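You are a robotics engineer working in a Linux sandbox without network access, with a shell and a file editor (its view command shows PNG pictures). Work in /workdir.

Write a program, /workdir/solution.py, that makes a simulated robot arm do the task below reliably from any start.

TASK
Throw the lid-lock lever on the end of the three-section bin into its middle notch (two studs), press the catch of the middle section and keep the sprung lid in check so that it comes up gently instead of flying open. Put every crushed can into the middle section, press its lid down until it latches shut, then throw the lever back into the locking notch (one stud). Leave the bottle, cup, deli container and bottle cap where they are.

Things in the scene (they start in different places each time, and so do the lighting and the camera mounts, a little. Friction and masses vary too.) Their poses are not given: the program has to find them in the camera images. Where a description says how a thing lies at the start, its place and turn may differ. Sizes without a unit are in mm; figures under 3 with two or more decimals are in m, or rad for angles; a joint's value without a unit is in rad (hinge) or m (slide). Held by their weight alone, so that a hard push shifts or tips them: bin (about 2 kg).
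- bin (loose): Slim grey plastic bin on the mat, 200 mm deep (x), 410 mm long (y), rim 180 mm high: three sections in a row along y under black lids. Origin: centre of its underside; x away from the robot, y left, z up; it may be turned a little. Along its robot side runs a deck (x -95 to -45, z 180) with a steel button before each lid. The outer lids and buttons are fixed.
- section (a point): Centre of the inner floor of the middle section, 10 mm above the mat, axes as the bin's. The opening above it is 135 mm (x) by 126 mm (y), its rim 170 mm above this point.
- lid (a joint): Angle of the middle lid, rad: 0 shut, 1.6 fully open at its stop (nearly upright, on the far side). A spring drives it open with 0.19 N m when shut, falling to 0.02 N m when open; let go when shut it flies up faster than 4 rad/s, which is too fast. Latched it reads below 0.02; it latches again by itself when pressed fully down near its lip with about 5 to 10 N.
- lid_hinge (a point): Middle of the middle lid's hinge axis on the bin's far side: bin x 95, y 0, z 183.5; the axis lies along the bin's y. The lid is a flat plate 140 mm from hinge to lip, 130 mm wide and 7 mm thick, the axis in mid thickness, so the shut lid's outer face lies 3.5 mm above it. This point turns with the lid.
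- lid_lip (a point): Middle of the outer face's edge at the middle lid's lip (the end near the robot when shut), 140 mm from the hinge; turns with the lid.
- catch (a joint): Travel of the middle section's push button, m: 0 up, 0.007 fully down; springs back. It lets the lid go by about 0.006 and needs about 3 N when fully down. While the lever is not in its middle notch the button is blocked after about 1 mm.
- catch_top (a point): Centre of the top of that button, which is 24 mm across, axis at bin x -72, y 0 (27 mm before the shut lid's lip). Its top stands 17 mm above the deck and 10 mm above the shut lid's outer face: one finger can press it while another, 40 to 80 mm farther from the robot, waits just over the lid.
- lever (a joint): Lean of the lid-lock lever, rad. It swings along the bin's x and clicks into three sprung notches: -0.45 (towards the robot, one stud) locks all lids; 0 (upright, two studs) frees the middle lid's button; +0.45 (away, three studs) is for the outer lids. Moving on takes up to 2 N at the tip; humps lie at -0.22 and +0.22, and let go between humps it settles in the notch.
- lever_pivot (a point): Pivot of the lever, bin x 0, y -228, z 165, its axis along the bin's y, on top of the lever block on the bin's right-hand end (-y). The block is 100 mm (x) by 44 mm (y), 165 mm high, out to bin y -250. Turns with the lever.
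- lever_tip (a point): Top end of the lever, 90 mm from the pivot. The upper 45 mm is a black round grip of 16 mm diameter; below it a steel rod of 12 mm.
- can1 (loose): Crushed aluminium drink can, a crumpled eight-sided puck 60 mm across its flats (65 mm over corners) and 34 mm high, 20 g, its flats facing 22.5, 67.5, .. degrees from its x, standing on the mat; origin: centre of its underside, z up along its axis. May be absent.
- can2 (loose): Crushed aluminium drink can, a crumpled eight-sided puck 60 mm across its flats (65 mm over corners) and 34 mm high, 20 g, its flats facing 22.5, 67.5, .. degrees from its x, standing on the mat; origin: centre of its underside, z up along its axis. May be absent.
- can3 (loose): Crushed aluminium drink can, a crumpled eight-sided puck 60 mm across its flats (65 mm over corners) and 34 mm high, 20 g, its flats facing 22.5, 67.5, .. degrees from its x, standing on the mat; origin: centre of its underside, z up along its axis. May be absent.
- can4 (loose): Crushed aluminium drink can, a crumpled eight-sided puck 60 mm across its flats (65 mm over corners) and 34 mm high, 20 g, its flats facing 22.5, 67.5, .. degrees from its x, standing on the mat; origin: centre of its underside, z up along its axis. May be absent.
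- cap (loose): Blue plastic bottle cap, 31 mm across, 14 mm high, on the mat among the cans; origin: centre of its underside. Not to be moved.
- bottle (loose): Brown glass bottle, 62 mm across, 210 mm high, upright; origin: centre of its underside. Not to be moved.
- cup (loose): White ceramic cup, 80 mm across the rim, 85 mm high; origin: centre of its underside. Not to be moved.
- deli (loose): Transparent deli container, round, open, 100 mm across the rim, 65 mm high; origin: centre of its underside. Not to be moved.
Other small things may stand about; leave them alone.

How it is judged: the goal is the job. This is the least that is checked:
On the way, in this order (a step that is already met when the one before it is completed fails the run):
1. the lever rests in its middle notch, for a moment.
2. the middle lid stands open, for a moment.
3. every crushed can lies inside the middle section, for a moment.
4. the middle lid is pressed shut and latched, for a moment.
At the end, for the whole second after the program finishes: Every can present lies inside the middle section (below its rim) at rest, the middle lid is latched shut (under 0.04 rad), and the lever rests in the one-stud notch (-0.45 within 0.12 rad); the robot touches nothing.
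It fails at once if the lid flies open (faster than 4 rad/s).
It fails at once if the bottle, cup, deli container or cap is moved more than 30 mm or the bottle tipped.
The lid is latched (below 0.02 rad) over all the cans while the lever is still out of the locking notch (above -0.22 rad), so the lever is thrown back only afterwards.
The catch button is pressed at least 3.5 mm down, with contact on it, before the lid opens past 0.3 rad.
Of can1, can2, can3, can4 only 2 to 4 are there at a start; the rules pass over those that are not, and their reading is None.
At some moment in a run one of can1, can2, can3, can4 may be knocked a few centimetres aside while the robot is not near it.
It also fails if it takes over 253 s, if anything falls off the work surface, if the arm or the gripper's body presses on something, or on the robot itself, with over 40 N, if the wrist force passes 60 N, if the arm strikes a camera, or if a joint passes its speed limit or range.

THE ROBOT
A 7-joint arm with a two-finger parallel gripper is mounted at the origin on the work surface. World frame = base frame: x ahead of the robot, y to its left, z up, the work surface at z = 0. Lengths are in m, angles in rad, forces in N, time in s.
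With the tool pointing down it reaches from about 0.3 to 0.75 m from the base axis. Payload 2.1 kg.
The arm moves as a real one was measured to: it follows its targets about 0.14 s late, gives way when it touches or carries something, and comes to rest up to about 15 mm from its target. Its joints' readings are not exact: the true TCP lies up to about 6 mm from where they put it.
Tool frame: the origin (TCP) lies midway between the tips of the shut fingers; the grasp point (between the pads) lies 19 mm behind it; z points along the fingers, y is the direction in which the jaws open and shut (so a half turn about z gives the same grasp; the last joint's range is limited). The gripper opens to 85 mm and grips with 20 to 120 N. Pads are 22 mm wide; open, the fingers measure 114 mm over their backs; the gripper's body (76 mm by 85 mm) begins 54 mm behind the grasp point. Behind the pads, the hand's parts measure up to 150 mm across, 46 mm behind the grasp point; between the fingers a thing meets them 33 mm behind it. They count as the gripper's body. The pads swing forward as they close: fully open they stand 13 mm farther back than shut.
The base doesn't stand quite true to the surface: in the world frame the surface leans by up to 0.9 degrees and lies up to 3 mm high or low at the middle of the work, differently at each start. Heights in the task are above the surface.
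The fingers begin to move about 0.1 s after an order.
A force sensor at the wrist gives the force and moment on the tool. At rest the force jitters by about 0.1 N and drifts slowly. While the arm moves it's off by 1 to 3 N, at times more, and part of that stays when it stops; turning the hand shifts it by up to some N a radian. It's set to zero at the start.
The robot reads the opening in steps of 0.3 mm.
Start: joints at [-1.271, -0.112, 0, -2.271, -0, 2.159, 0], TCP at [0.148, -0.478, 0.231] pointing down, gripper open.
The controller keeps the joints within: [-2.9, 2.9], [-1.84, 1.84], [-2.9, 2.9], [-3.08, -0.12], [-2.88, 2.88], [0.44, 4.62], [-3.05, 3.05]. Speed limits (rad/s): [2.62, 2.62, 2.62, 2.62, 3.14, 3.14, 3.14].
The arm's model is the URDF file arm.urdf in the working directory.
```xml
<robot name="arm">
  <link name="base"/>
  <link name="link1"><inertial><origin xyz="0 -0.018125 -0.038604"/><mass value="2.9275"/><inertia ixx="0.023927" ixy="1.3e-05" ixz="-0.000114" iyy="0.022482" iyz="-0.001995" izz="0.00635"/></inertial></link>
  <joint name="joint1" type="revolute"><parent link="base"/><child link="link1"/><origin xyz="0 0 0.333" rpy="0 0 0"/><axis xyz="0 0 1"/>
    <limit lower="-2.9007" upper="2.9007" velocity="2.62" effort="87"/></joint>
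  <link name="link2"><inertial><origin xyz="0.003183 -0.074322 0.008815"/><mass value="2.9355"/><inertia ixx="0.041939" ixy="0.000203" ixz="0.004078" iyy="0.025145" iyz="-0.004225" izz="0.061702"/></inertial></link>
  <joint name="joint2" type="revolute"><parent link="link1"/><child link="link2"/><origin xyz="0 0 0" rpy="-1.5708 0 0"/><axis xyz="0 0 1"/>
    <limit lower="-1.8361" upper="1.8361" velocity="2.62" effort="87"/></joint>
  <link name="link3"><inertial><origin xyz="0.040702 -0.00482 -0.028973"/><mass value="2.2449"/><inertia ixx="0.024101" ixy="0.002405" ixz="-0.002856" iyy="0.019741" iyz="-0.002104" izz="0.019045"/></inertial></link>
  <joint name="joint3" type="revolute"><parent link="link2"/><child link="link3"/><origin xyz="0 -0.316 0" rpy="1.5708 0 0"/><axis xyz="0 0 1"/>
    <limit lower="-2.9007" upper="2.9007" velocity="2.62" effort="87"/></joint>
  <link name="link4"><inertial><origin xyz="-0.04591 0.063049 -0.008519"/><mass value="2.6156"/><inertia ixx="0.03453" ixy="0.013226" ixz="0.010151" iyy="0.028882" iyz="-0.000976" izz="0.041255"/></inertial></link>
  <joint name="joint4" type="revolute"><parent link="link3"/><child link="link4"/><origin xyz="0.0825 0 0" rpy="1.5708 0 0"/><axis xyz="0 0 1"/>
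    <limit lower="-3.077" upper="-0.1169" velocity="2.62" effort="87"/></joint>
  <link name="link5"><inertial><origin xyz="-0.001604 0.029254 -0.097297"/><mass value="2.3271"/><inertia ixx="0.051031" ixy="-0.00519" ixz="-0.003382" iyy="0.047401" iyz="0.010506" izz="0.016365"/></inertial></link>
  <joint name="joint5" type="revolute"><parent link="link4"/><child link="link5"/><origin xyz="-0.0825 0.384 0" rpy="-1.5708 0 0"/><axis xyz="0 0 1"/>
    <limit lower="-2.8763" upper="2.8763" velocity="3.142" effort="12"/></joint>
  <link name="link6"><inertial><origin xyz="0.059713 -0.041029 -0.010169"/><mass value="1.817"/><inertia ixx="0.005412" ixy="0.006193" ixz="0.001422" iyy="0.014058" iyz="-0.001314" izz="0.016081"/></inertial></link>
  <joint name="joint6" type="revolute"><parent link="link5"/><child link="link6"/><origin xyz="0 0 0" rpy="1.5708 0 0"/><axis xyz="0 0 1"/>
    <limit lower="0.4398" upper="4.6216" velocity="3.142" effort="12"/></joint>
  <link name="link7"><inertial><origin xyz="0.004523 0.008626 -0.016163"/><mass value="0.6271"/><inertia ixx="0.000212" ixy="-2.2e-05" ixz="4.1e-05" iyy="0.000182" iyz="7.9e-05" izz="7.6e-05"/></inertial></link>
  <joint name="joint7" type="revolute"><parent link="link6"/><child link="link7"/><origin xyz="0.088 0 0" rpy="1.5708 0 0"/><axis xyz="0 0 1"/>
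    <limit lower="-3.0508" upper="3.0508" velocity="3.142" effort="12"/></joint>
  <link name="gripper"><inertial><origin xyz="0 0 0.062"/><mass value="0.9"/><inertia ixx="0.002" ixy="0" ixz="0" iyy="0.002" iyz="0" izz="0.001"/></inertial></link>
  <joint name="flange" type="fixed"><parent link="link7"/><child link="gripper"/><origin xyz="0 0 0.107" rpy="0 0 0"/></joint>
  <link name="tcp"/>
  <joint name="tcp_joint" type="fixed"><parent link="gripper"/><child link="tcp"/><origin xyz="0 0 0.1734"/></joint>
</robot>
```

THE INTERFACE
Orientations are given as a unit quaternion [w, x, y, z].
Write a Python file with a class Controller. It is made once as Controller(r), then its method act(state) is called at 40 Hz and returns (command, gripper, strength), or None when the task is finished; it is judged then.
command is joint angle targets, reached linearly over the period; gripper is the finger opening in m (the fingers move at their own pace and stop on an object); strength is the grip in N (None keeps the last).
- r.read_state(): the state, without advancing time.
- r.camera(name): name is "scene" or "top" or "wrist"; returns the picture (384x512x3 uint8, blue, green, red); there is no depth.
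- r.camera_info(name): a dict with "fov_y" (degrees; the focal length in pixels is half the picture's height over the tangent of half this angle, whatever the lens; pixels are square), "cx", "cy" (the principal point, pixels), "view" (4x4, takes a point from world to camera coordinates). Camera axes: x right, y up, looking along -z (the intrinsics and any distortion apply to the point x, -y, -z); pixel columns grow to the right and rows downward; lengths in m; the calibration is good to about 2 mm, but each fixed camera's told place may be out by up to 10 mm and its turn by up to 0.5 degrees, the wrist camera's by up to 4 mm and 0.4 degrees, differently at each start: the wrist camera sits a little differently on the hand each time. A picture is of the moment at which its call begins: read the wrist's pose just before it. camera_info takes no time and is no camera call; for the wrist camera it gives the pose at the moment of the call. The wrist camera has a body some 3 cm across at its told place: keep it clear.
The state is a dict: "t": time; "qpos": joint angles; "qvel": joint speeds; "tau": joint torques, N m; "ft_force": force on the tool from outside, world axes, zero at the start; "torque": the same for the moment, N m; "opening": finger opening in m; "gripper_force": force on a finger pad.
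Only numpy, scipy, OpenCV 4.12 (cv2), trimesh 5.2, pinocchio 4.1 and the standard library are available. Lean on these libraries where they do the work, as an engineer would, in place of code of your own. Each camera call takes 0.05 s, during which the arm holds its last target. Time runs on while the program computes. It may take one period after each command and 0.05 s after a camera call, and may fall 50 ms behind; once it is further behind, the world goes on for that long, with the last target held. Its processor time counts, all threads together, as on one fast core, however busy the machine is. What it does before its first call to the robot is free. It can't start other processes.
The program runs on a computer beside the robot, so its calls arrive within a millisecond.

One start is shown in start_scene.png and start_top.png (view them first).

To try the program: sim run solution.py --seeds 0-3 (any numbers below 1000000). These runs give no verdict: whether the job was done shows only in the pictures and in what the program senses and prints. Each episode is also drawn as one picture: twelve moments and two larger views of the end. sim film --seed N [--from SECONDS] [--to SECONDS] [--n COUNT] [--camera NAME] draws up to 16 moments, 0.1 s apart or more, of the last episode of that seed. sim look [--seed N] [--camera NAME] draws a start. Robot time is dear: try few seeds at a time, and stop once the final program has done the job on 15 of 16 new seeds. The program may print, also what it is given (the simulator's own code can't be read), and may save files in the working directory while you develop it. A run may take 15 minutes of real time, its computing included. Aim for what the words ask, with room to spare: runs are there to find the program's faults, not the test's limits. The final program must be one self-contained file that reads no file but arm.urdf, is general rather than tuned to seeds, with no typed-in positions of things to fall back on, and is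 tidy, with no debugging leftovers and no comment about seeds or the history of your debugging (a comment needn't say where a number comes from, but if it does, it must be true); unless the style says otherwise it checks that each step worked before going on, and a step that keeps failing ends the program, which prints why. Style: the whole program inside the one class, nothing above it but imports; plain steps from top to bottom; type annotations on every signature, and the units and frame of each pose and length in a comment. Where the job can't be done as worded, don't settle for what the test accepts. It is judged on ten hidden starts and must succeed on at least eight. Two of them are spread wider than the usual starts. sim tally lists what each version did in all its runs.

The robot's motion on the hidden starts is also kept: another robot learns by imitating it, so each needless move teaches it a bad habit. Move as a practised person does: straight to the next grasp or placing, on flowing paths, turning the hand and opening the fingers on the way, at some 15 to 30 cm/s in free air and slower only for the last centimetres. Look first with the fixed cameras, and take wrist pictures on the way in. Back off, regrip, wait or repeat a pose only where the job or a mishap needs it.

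View /workdir/start_scene.png

View /workdir/start_top.png

```bash
cd /workdir; ls -la; sim --help; sim run --help; sim look --help; sim film --help; nproc; python3 -V
```

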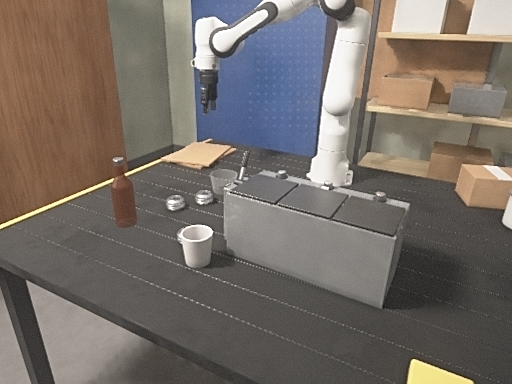

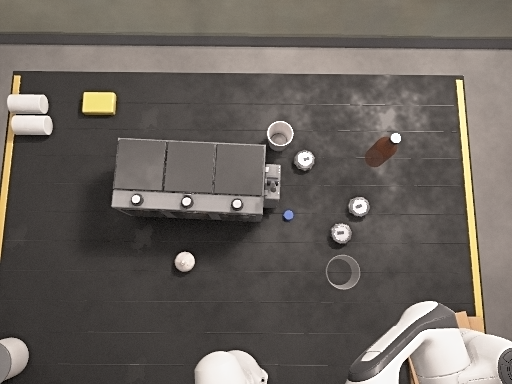

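```text
total 548
drwxr-xr-x  3 agent agent   4096 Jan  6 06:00 .
drwxr-xr-x 23 root  root    4096 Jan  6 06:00 ..
-rw-r--r--  1 agent agent   3548 Jan  1  1970 arm.urdf
drwxr-xr-x  2 agent agent   4096 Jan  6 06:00 pics
-rw-r--r--  1 agent agent 292377 Jan  1  1970 start_scene.png
-rw-r--r--  1 agent agent 248270 Jan  1  1970 start_top.png
usage: sim [-h] {run,look,film,tally} ...

positional arguments:
  {run,look,film,tally}

options:
  -h, --help            show this help message and exit
usage: sim run [-h] [--seeds SEEDS] [--film] program

positional arguments:
  program

options:
  -h, --help     show this help message and exit
  --seeds SEEDS
  --film
usage: sim look [-h] [--seed SEED] [--camera CAMERA]

options:
  -h, --help       show this help message and exit
  --seed SEED
  --camera CAMERA
usage: sim film [-h] [--seed SEED] [--from START] [--to STOP] [--n N]
                [--camera CAMERA]

options:
  -h, --help       show this help message and exit
  --seed SEED
  --from START
  --to STOP
  --n N
  --camera CAMERA
4
Python 3.13.15
```

```bash
cd /workdir; for s in 0 1 2 3 4 5; do sim look --seed $s --camera top; done; sim look --seed 0 --camera wrist;  sim look --seed 0; ls pics; sim tally
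```

```text
picture: /workdir/pics/look_1.png
picture: /workdir/pics/look_2.png
picture: /workdir/pics/look_3.png
picture: /workdir/pics/look_4.png
picture: /workdir/pics/look_5.png
picture: /workdir/pics/look_6.png
picture: /workdir/pics/look_7.png
picture: /workdir/pics/look_8.png
look_1.png
look_2.png
look_3.png
look_4.png
look_5.png
look_6.png
look_7.png
look_8.png
no runs yet
```

```bash
cd /workdir; python3 -c "
import cv2,numpy as np
im=[cv2.imread(f'pics/look_{i}.png') for i in range(1,9)]
print([i.shape for i in im])
cv2.imwrite('m.png',np.vstack([np.hstack(im[0:3]),np.hstack(im[3:6])]))
"
```

View /workdir/m.png

View /workdir/pics/look_7.png

View /workdir/pics/look_8.png

```text
[(384, 512, 3), (384, 512, 3), (384, 512, 3), (384, 512, 3), (384, 512, 3), (384, 512, 3), (384, 512, 3), (384, 512, 3)]
```

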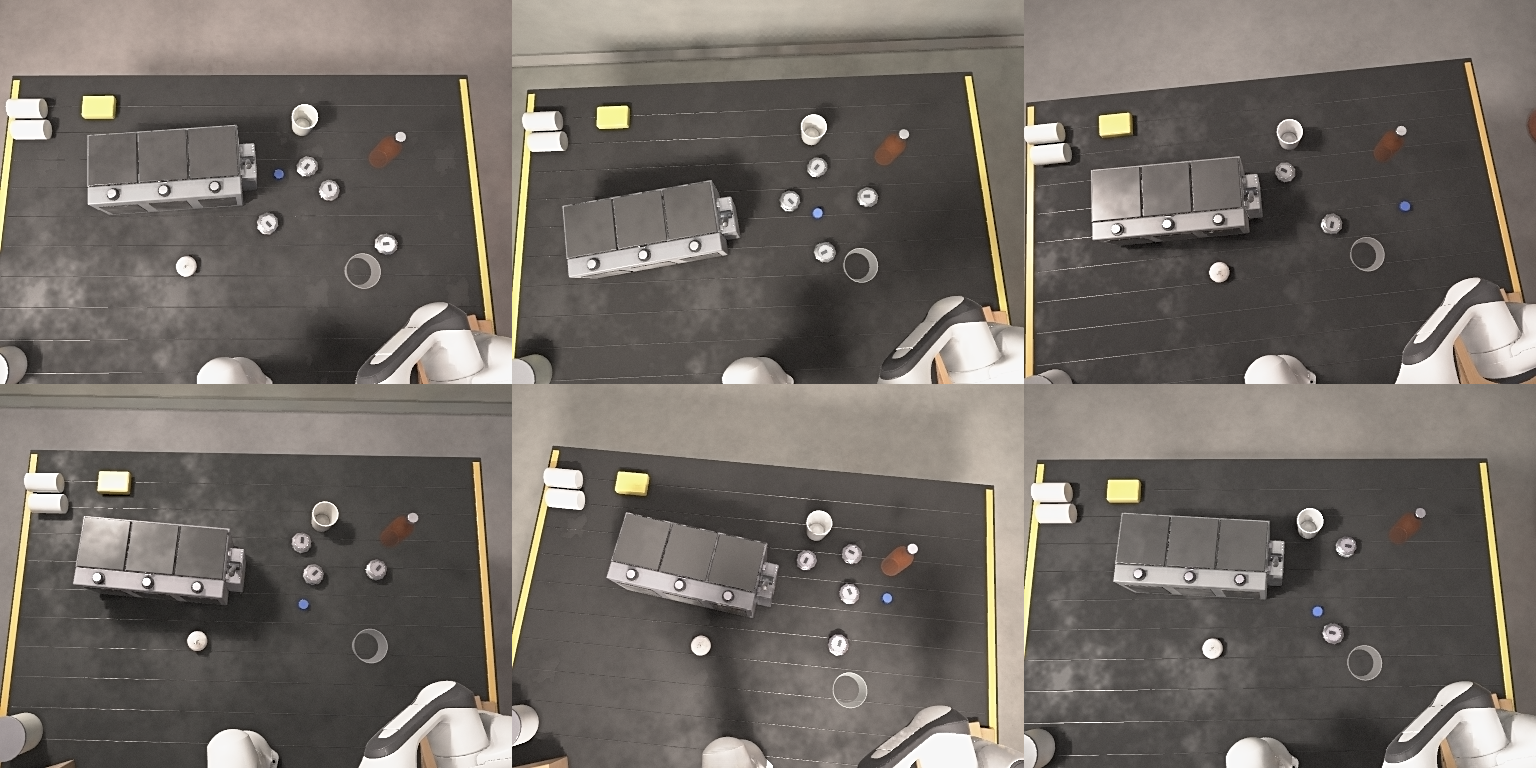

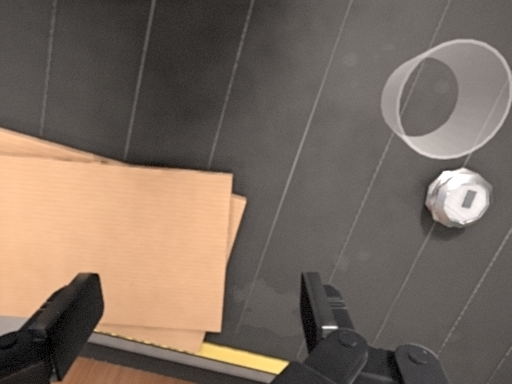

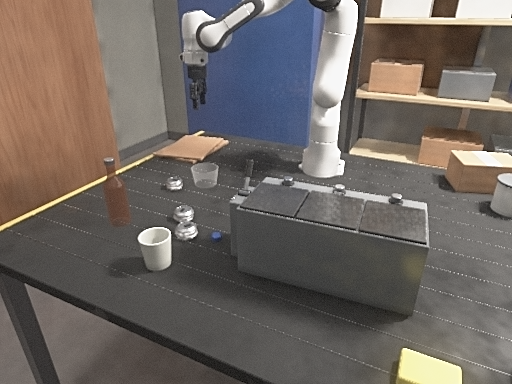

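```bash
cd /workdir; mkdir -p data; cat > probe.py <<'E'
import numpy as np, pickle, os, glob
class Controller:
    def __init__(s,r):
        d={'state':r.read_state()}
        for n in ('top','scene','wrist'):
            d[n]=(r.camera(n),r.camera_info(n))
        k=len(glob.glob('data/p*.pkl'))
        h=int(d['top'][1]['view'][0][3]*1e6)
        pickle.dump(d,open(f'data/p{h}.pkl','wb'))
        print(h, os.getcwd())
        if k==0:
            print(d['state']); [print(n,d[n][1]) for n in ('top','scene','wrist')]
    def act(s,st): return None
E
time sim run probe.py --seeds 0-11; ls data pics
```

```text
seed 0: ran (1.45 s)
  peaks (forces smoothed over 0.04 s; joint_speed as a share of its limit): {'wrist_N': 0.06, 'joint_speed': 0.0}
  printed:
    -39963 /workdir
seed 1: ran (1.45 s)
  peaks (forces smoothed over 0.04 s; joint_speed as a share of its limit): {'wrist_N': 0.05, 'joint_speed': 0.0}
  printed:
    -2252 /workdir
seed 2: ran (1.45 s)
  peaks (forces smoothed over 0.04 s; joint_speed as a share of its limit): {'wrist_N': 0.06, 'joint_speed': 0.0}
  printed:
    16762 /workdir
seed 3: ran (1.45 s)
  peaks (forces smoothed over 0.04 s; joint_speed as a share of its limit): {'wrist_N': 0.03, 'joint_speed': 0.0}
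  printed:
    -32344 /workdir
    {'t': 0.0, 'qpos': array([-1.27099596e+00, -1.12210735e-01,  5.20869463e-05, -2.27101135e+00,
            1.17258341e-05,  2.15904988e+00,  4.02770865e-06]), 'qvel': array([ 3.51027455e-04,  1.66035319e-03, -6.77381779e-04, -1.62066587e-03,
           -5.95476700e-05, -1.81158682e-03,  2.01394717e-04]), 'tau': array([-4.12736933e-01, -2.67026420e+01, -5.48617735e-01,  2.28328580e+01,
            6.57427066e-01,  2.39739822e+00, -1.37084053e-02]), 'ft_force': array([0., 0., 0.]), 'torque': array([-0.00357354, -0.00496787, -0.00759673]), 'gripper_force': 0.0, 'opening': 0.085525}
    top {'fov_y': 49.0500247979755, 'cx': 254.45644126775025, 'cy': 194.499992768175, 'view': array([[ 0.02333167, -0.9996956 , -0.00802091, -0.0323444 ],
           [ 0.9825424 ,  0.02144864,  0.18479823, -0.51725512],
           [-0.18456995, -0.01219254,  0.98274375, -1.2291786 ],
           [ 0.        ,  0.        ,  0.        ,  1.        ]])}
    scene {'fov_y': 56.01368893459807, 'cx': 260.2496022559423, 'cy': 184.81169537730602, 'view': array([[-0.4236847 ,  0.90574184, -0.01109055,  0.2593509 ],
           [-0.40221011, -0.17714564,  0.89824632,  0.07380397],
           [ 0.81161463,  0.38503395,  0.43935242, -1.48843439],
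           [ 0.        ,  0.        ,  0.        ,  1.        ]])}
    wrist {'fov_y': 58.25676598018826, 'cx': 254.09868968120963, 'cy': 197.31962215077638, 'view': array([[ 9.55845522e-01,  2.93869260e-01,  4.44144350e-04,
            -2.59216124e-02],
           [-2.77652642e-01,  9.03592064e-01, -3.26236713e-01,
             5.15406496e-01],
           [-9.62722666e-02,  3.11708583e-01,  9.45288004e-01,
            -2.17657697e-01],
           [ 0.00000000e+00,  0.00000000e+00,  0.00000000e+00,
             1.00000000e+00]])}
seed 4: ran (1.45 s)
  peaks (forces smoothed over 0.04 s; joint_speed as a share of its limit): {'wrist_N': 0.07, 'joint_speed': 0.0}
  printed:
    -70798 /workdir
seed 5: ran (1.45 s)
  peaks (forces smoothed over 0.04 s; joint_speed as a share of its limit): {'wrist_N': 0.04, 'joint_speed': 0.0}
  printed:
    -34371 /workdir
seed 6: ran (1.45 s)
  peaks (forces smoothed over 0.04 s; joint_speed as a share of its limit): {'wrist_N': 0.05, 'joint_speed': 0.0}
  printed:
    -55402 /workdir
seed 7: ran (1.45 s)
  peaks (forces smoothed over 0.04 s; joint_speed as a share of its limit): {'wrist_N': 0.05, 'joint_speed': 0.0}
  printed:
    -80368 /workdir
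seed 8: ran (1.45 s)
  peaks (forces smoothed over 0.04 s; joint_speed as a share of its limit): {'wrist_N': 0.03, 'joint_speed': 0.0}
  printed:
    -69575 /workdir
seed 9: ran (1.45 s)
  peaks (forces smoothed over 0.04 s; joint_speed as a share of its limit): {'wrist_N': 0.05, 'joint_speed': 0.0}
  printed:
    -9294 /workdir
seed 10: ran (1.45 s)
  peaks (forces smoothed over 0.04 s; joint_speed as a share of its limit): {'wrist_N': 0.04, 'joint_speed': 0.0}
  printed:
    -59937 /workdir
seed 11: ran (1.45 s)
  peaks (forces smoothed over 0.04 s; joint_speed as a share of its limit): {'wrist_N': 0.05, 'joint_speed': 0.0}
  printed:
    -55602 /workdir
12 run
data:
p-2252.pkl
p-32344.pkl
p-34371.pkl
p-39963.pkl
p-55402.pkl
p-55602.pkl
p-59937.pkl
p-69575.pkl
p-70798.pkl
p-80368.pkl
p-9294.pkl
p16762.pkl

pics:
look_1.png
look_2.png
look_3.png
look_4.png
look_5.png
look_6.png
look_7.png
look_8.png

real	0m29.946s
user	0m0.033s
sys	0m0.012s
```

```bash
cd /workdir; i=0; for h in -39963 -2252 16762 -32344 -70798 -34371 -55402 -80368 -69575 -9294 -59937 -55602; do mv data/p$h.pkl data/s$i.pkl; i=$((i+1)); done
cat > kin.py <<'E'
import pinocchio as pin, numpy as np
m=pin.buildModelFromUrdf('arm.urdf'); d=m.createData(); f=m.getFrameId('tcp')
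def fk(q):
    pin.framesForwardKinematics(m,d,np.array(q)); return d.oMf[f].homogeneous.copy()
E
python3 -c "
import pickle,numpy as np,cv2
from kin import *
np.set_printoptions(precision=4,suppress=True)
ims=[];sc=[]
for i in range(12):
    D=pickle.load(open(f'data/s{i}.pkl','rb'))
    T=fk(D['state']['qpos'])
    if i==0: print(T)
    C=np.linalg.inv(T)@np.linalg.inv(D['wrist'][1]['view'])
    if i<2: print(C)
    print(C[:3,3],[ (np.linalg.inv(D[n][1]['view'])[:3,3]) for n in ('top','scene')],[round(D[n][1]['fov_y'],1) for n in ('top','scene','wrist')])
    ims.append(D['top'][0]);sc.append(D['scene'][0])
cv2.imwrite('m.png',np.vstack([np.hstack(ims[6:9]),np.hstack(ims[9:12])]))
cv2.imwrite('m2.png',np.vstack([np.hstack(sc[0:3]),np.hstack(sc[3:6]),np.hstack(sc[6:9])]))
cv2.imwrite('m3.png',np.vstack([cv2.resize(ims[k][90:290,60:420],None,fx=4,fy=4,interpolation=cv2.INTER_CUBIC) for k in (0,2)]))
"
```

View /workdir/m.png

View /workdir/m2.png

View /workdir/m3.png

```text
[[ 0.2953 -0.9554  0.0001  0.1477]
 [-0.9554 -0.2953 -0.0002 -0.4776]
 [ 0.0002 -0.     -1.      0.2315]
 [ 0.      0.      0.      1.    ]]
[[ 0.0016 -0.9454 -0.326  -0.0837]
 [-1.     -0.0016 -0.0001 -0.0251]
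 [-0.0004  0.326  -0.9454 -0.1424]
 [ 0.      0.      0.      1.    ]]
[-0.0837 -0.0251 -0.1424] [array([ 0.2968, -0.0519,  1.2838]), array([1.3379, 0.3539, 0.601 ])] [49.1, 56.0, 58.3]
[[ 0.0016 -0.9454 -0.326  -0.0837]
 [-1.     -0.0016 -0.0001 -0.0251]
 [-0.0004  0.326  -0.9454 -0.1424]
 [ 0.      0.      0.      1.    ]]
[-0.0837 -0.0251 -0.1424] [array([ 0.2902, -0.028 ,  1.3018]), array([1.3491, 0.3392, 0.5423])] [49.1, 56.0, 58.3]
[-0.0837 -0.0251 -0.1424] [array([ 0.2855, -0.0277,  1.3078]), array([1.3542, 0.3623, 0.5829])] [49.1, 56.0, 58.3]
[-0.0837 -0.0251 -0.1424] [array([ 0.2821, -0.0362,  1.3033]), array([1.3476, 0.3513, 0.5905])] [49.1, 56.0, 58.3]
[-0.0837 -0.0251 -0.1424] [array([ 0.2874, -0.0393,  1.3058]), array([1.3586, 0.3792, 0.5762])] [49.1, 56.0, 58.3]
[-0.0837 -0.0251 -0.1424] [array([ 0.2864, -0.0352,  1.2888]), array([1.3461, 0.3418, 0.5833])] [49.1, 56.0, 58.3]
[-0.0837 -0.0251 -0.1424] [array([ 0.3254, -0.0469,  1.2993]), array([1.3466, 0.355 , 0.5818])] [49.1, 56.0, 58.3]
[-0.0837 -0.0251 -0.1424] [array([ 0.2608, -0.0563,  1.2836]), array([1.327 , 0.3382, 0.5655])] [49.1, 56.0, 58.3]
[-0.0837 -0.0251 -0.1424] [array([ 0.3148, -0.0222,  1.2991]), array([1.3762, 0.3612, 0.548 ])] [49.1, 56.0, 58.3]
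[-0.0837 -0.0251 -0.1424] [array([ 0.3022, -0.0219,  1.3071]), array([1.3485, 0.3711, 0.5548])] [49.1, 56.0, 58.3]
[-0.0837 -0.0251 -0.1424] [array([ 0.3266, -0.05  ,  1.3136]), array([1.3467, 0.3642, 0.5737])] [49.1, 56.0, 58.3]
[-0.0837 -0.0251 -0.1424] [array([ 0.2733, -0.0322,  1.3072]), array([1.3284, 0.3793, 0.5774])] [49.1, 56.0, 58.3]
```

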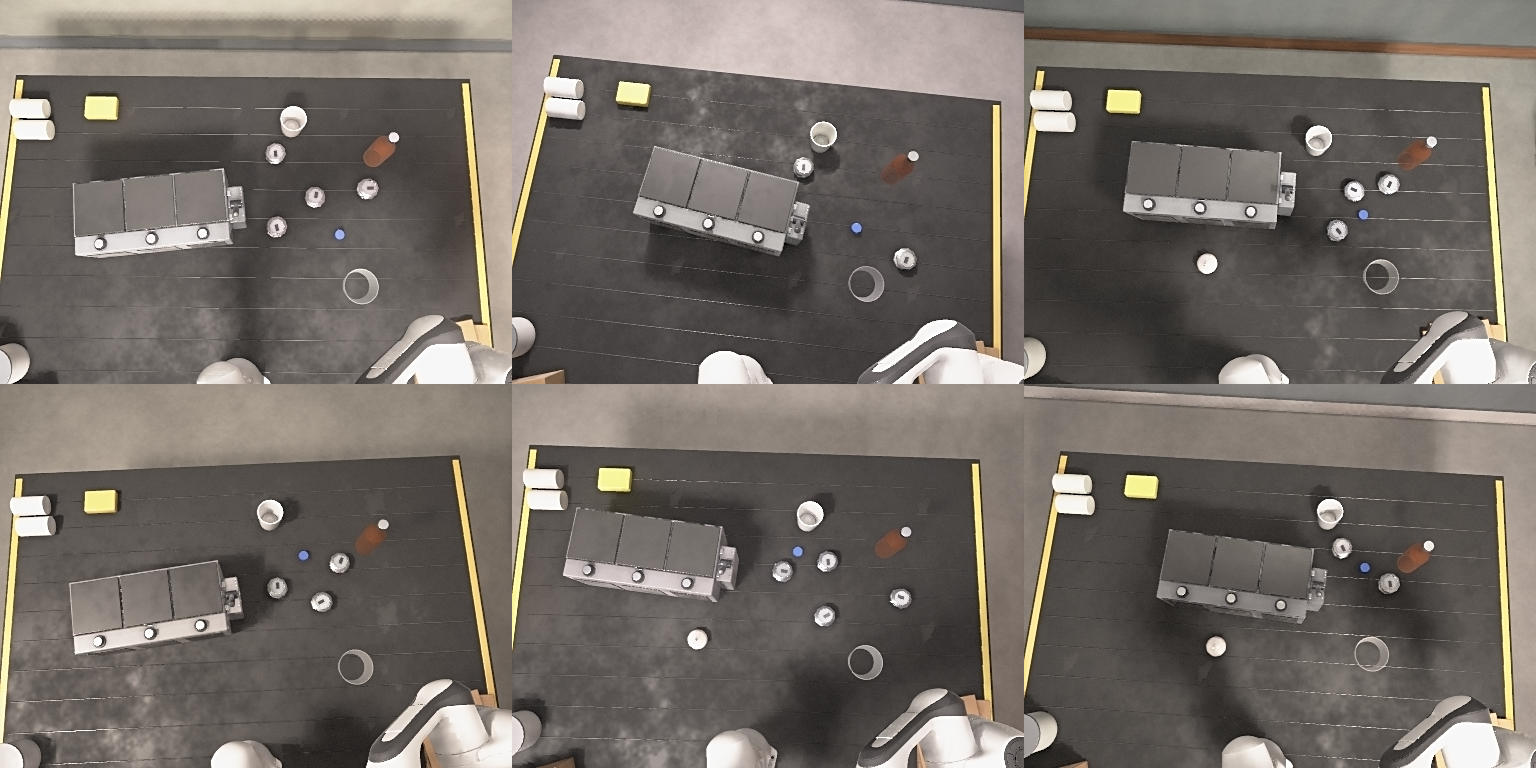

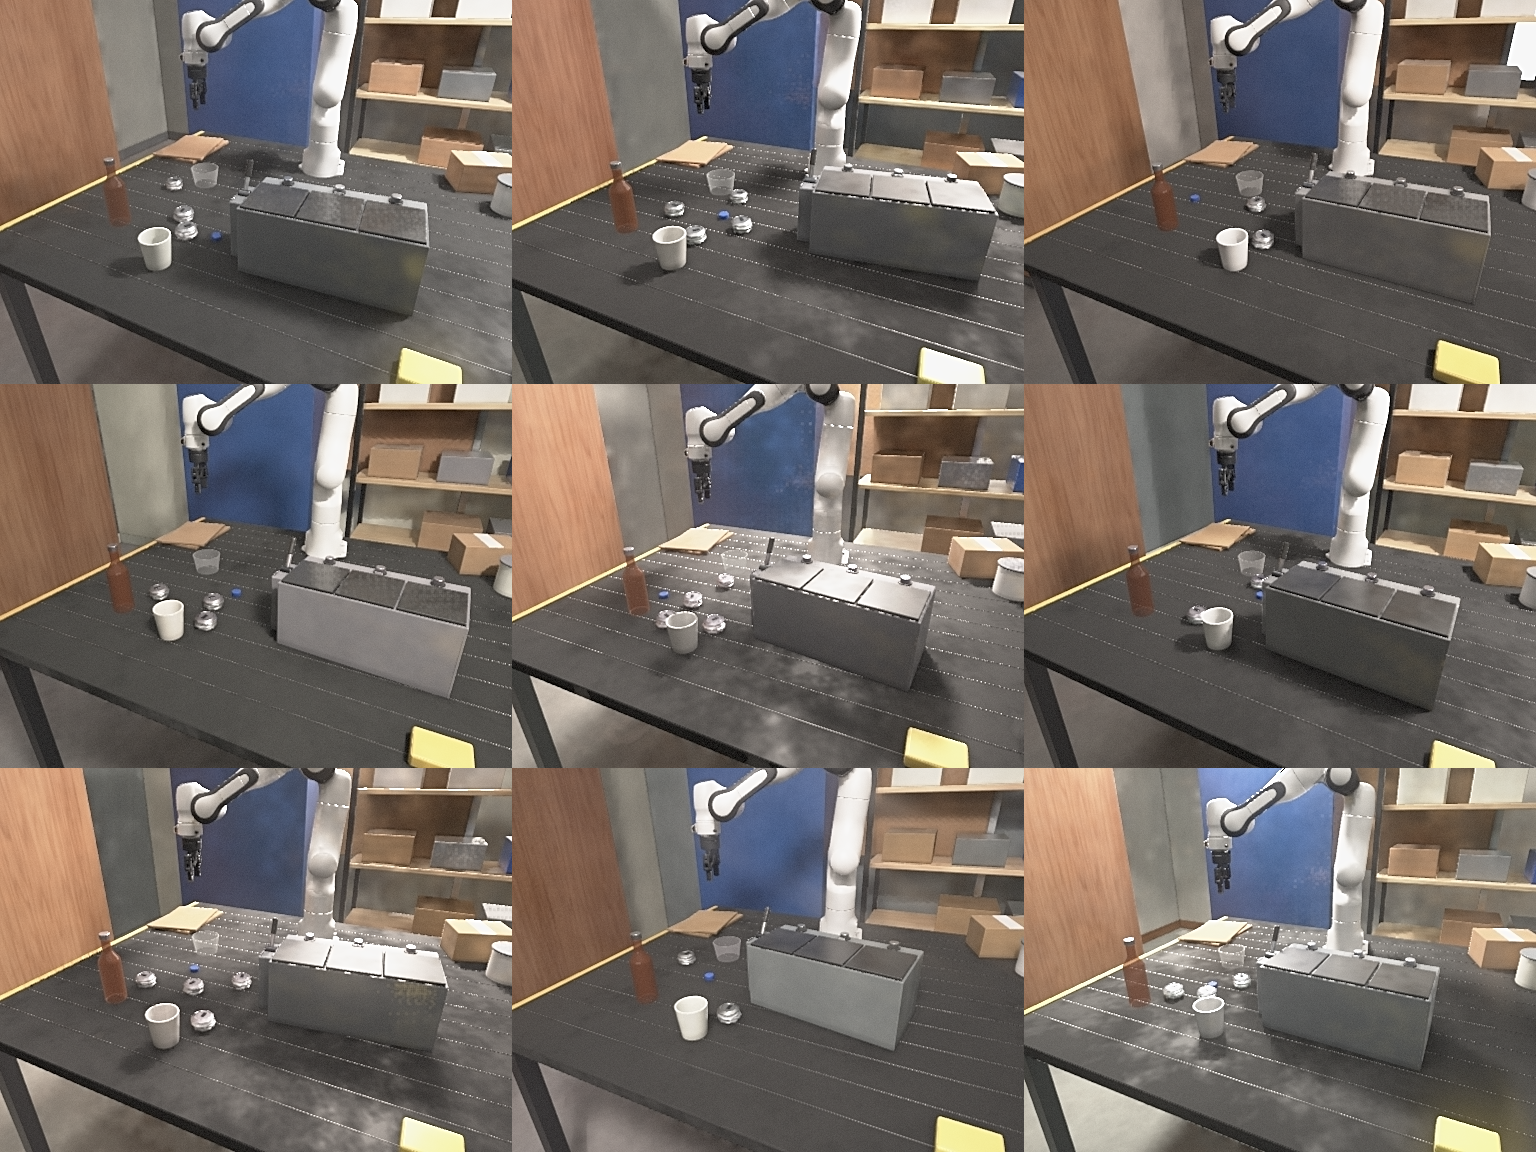

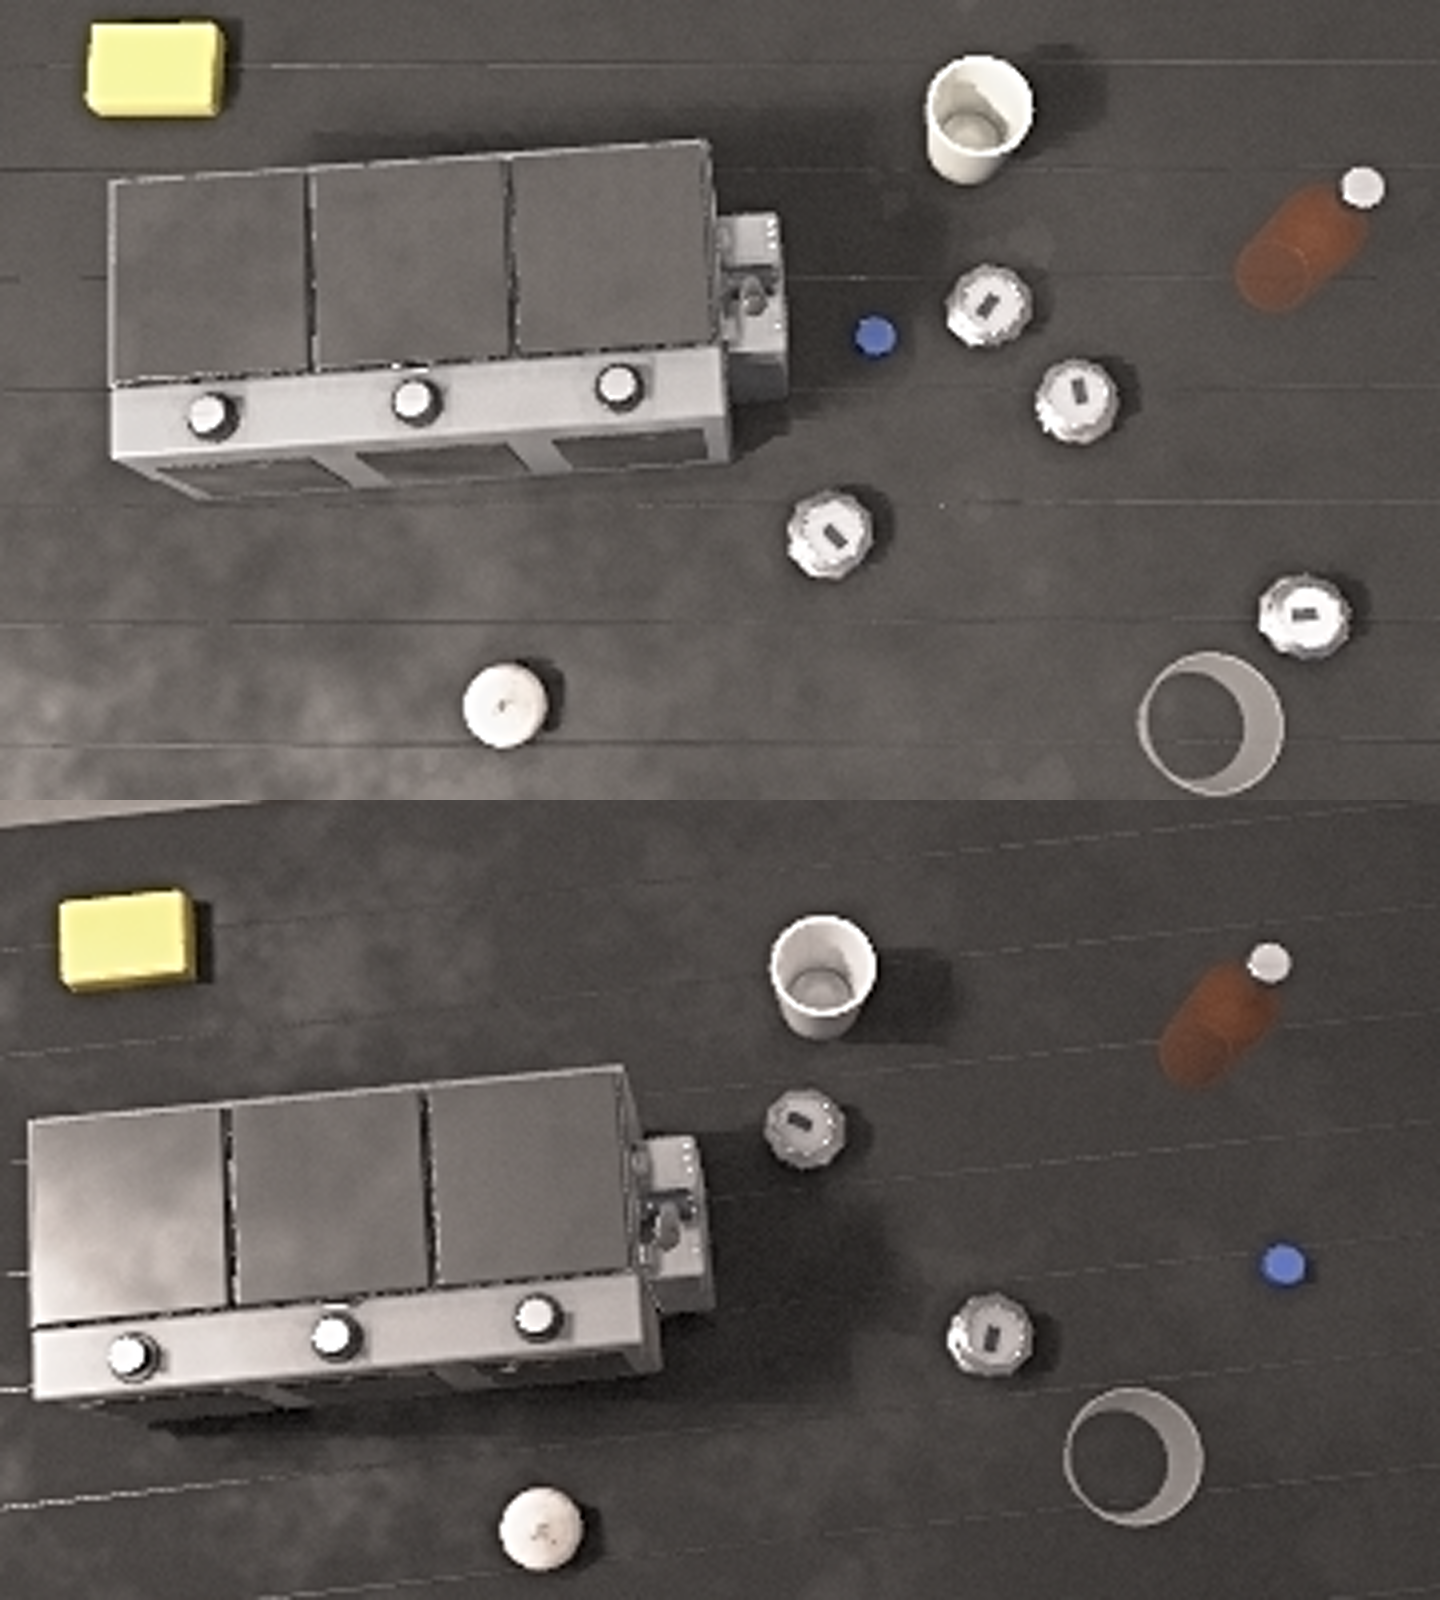

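```bash
cd /workdir; cat > vis.py <<'E'
import pickle,numpy as np,cv2,time
np.set_printoptions(precision=4,suppress=True,linewidth=160)
def P(info):
    f=192/np.tan(np.radians(info['fov_y'])/2)
    K=np.array([[f,0,info['cx']],[0,f,info['cy']],[0,0,1]])
    return K@np.diag([1,-1,-1])@np.array(info['view'])[:3]
def rect(im,Pm,c,z,half,res):
    nx,ny=int(half[0]/res),int(half[1]/res)
    A=np.array([[0,-res,c[0]+nx*res],[-res,0,c[1]+ny*res],[0,0,z],[0,0,1]])
    return cv2.warpPerspective(im,Pm@A,(2*ny+1,2*nx+1),flags=cv2.INTER_LINEAR|cv2.WARP_INVERSE_MAP),A
def ring(res,r0,r1,n):
    y,x=np.mgrid[-n:n+1,-n:n+1]*res; r=np.hypot(x,y)
    k=np.clip((r-r0)/res+.5,0,1)*np.clip((r1-r)/res+.5,0,1) if r0>0 else np.clip((r1-r)/res+.5,0,1)
    return (k/k.sum()).astype(np.float32)
E
cat > t1.py <<'E'
from vis import *
out=[];cr=[]
for i in range(12):
    D=pickle.load(open(f'data/s{i}.pkl','rb')); im,info=D['top']; Pm=P(info)
    res=.0015
    R,A=rect(im,Pm,(.55,.1),.197,(.3,.45),res)
    g=np.log(cv2.cvtColor(R,cv2.COLOR_BGR2GRAY).astype(np.float32)+20)
    s=cv2.filter2D(g,-1,ring(res,0,.010,14)-ring(res,.013,.017,14))
    pk=np.argwhere((s==cv2.dilate(s,np.ones((15,15))))&(s>.3))
    pk=sorted(pk,key=lambda p:-s[tuple(p)])[:7]
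    print(i,[(np.round((A@[p[1],p[0],1])[:2],3).tolist(),round(float(s[tuple(p)]),2)) for p in pk])
E
python3 t1.py
```

```text
0 [([0.538, 0.06], 0.78), ([0.531, 0.195], 0.74), ([0.522, 0.331], 0.72), ([0.57, -0.111], 0.65), ([0.578, -0.17], 0.6), ([0.723, -0.212], 0.59), ([0.648, -0.036], 0.58)]
1 [([0.453, -0.158], 0.8), ([0.361, 0.304], 0.75), ([0.379, 0.171], 0.74), ([0.769, 0.361], 0.67), ([0.343, 0.438], 0.67), ([0.498, 0.079], 0.62), ([0.561, -0.153], 0.6)]
2 [([0.471, 0.126], 0.86), ([0.474, 0.262], 0.82), ([0.685, -0.12], 0.66), ([0.415, -0.188], 0.61), ([0.475, 0.399], 0.59), ([0.793, 0.427], 0.58), ([0.424, -0.155], 0.58)]
3 [([0.475, 0.266], 0.88), ([0.466, 0.132], 0.85), ([0.484, 0.402], 0.71), ([0.424, -0.152], 0.64), ([0.337, 0.132], 0.61), ([0.66, -0.234], 0.58), ([0.733, 0.344], 0.58)]
4 [([0.454, 0.075], 0.81), ([0.472, 0.207], 0.77), ([0.49, 0.34], 0.69), ([0.487, -0.35], 0.68), ([0.772, 0.412], 0.59), ([0.703, 0.516], 0.57), ([0.73, 0.525], 0.57)]
5 [([0.502, 0.061], 0.75), ([0.522, 0.33], 0.72), ([0.513, 0.195], 0.69), ([0.414, -0.143], 0.68), ([0.651, -0.156], 0.62), ([0.596, -0.05], 0.61), ([0.576, -0.209], 0.56)]
6 [([0.414, 0.088], 0.73), ([0.382, 0.355], 0.69), ([0.399, 0.222], 0.68), ([0.415, -0.27], 0.65), ([0.612, -0.101], 0.61), ([0.778, 0.346], 0.55), ([0.778, 0.415], 0.55)]
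7 [([0.412, 0.12], 0.88), ([0.393, -0.014], 0.84), ([0.43, 0.255], 0.79), ([0.444, -0.266], 0.72), ([0.372, -0.071], 0.52), ([0.775, 0.349], 0.51), ([0.775, 0.418], 0.51)]
8 [([0.472, 0.156], 0.91), ([0.466, 0.021], 0.88), ([0.478, 0.289], 0.83), ([0.465, -0.278], 0.7), ([0.784, 0.414], 0.7), ([0.738, 0.342], 0.6), ([0.682, -0.132], 0.59)]
9 [([0.408, 0.115], 0.86), ([0.393, 0.249], 0.75), ([0.523, 0.024], 0.65), ([0.583, -0.17], 0.63), ([0.463, 0.013], 0.63), ([0.708, -0.113], 0.61), ([0.379, 0.384], 0.58)]
10 [([0.477, 0.166], 0.69), ([0.492, 0.3], 0.69), ([0.784, 0.348], 0.61), ([0.742, 0.55], 0.59), ([0.507, 0.435], 0.58), ([0.57, -0.131], 0.57), ([0.738, 0.346], 0.56)]
11 [([0.439, 0.102], 0.94), ([0.448, 0.235], 0.93), ([0.43, -0.032], 0.9), ([0.547, -0.252], 0.82), ([0.578, -0.192], 0.7), ([0.763, 0.418], 0.66), ([0.715, 0.344], 0.62)]
```

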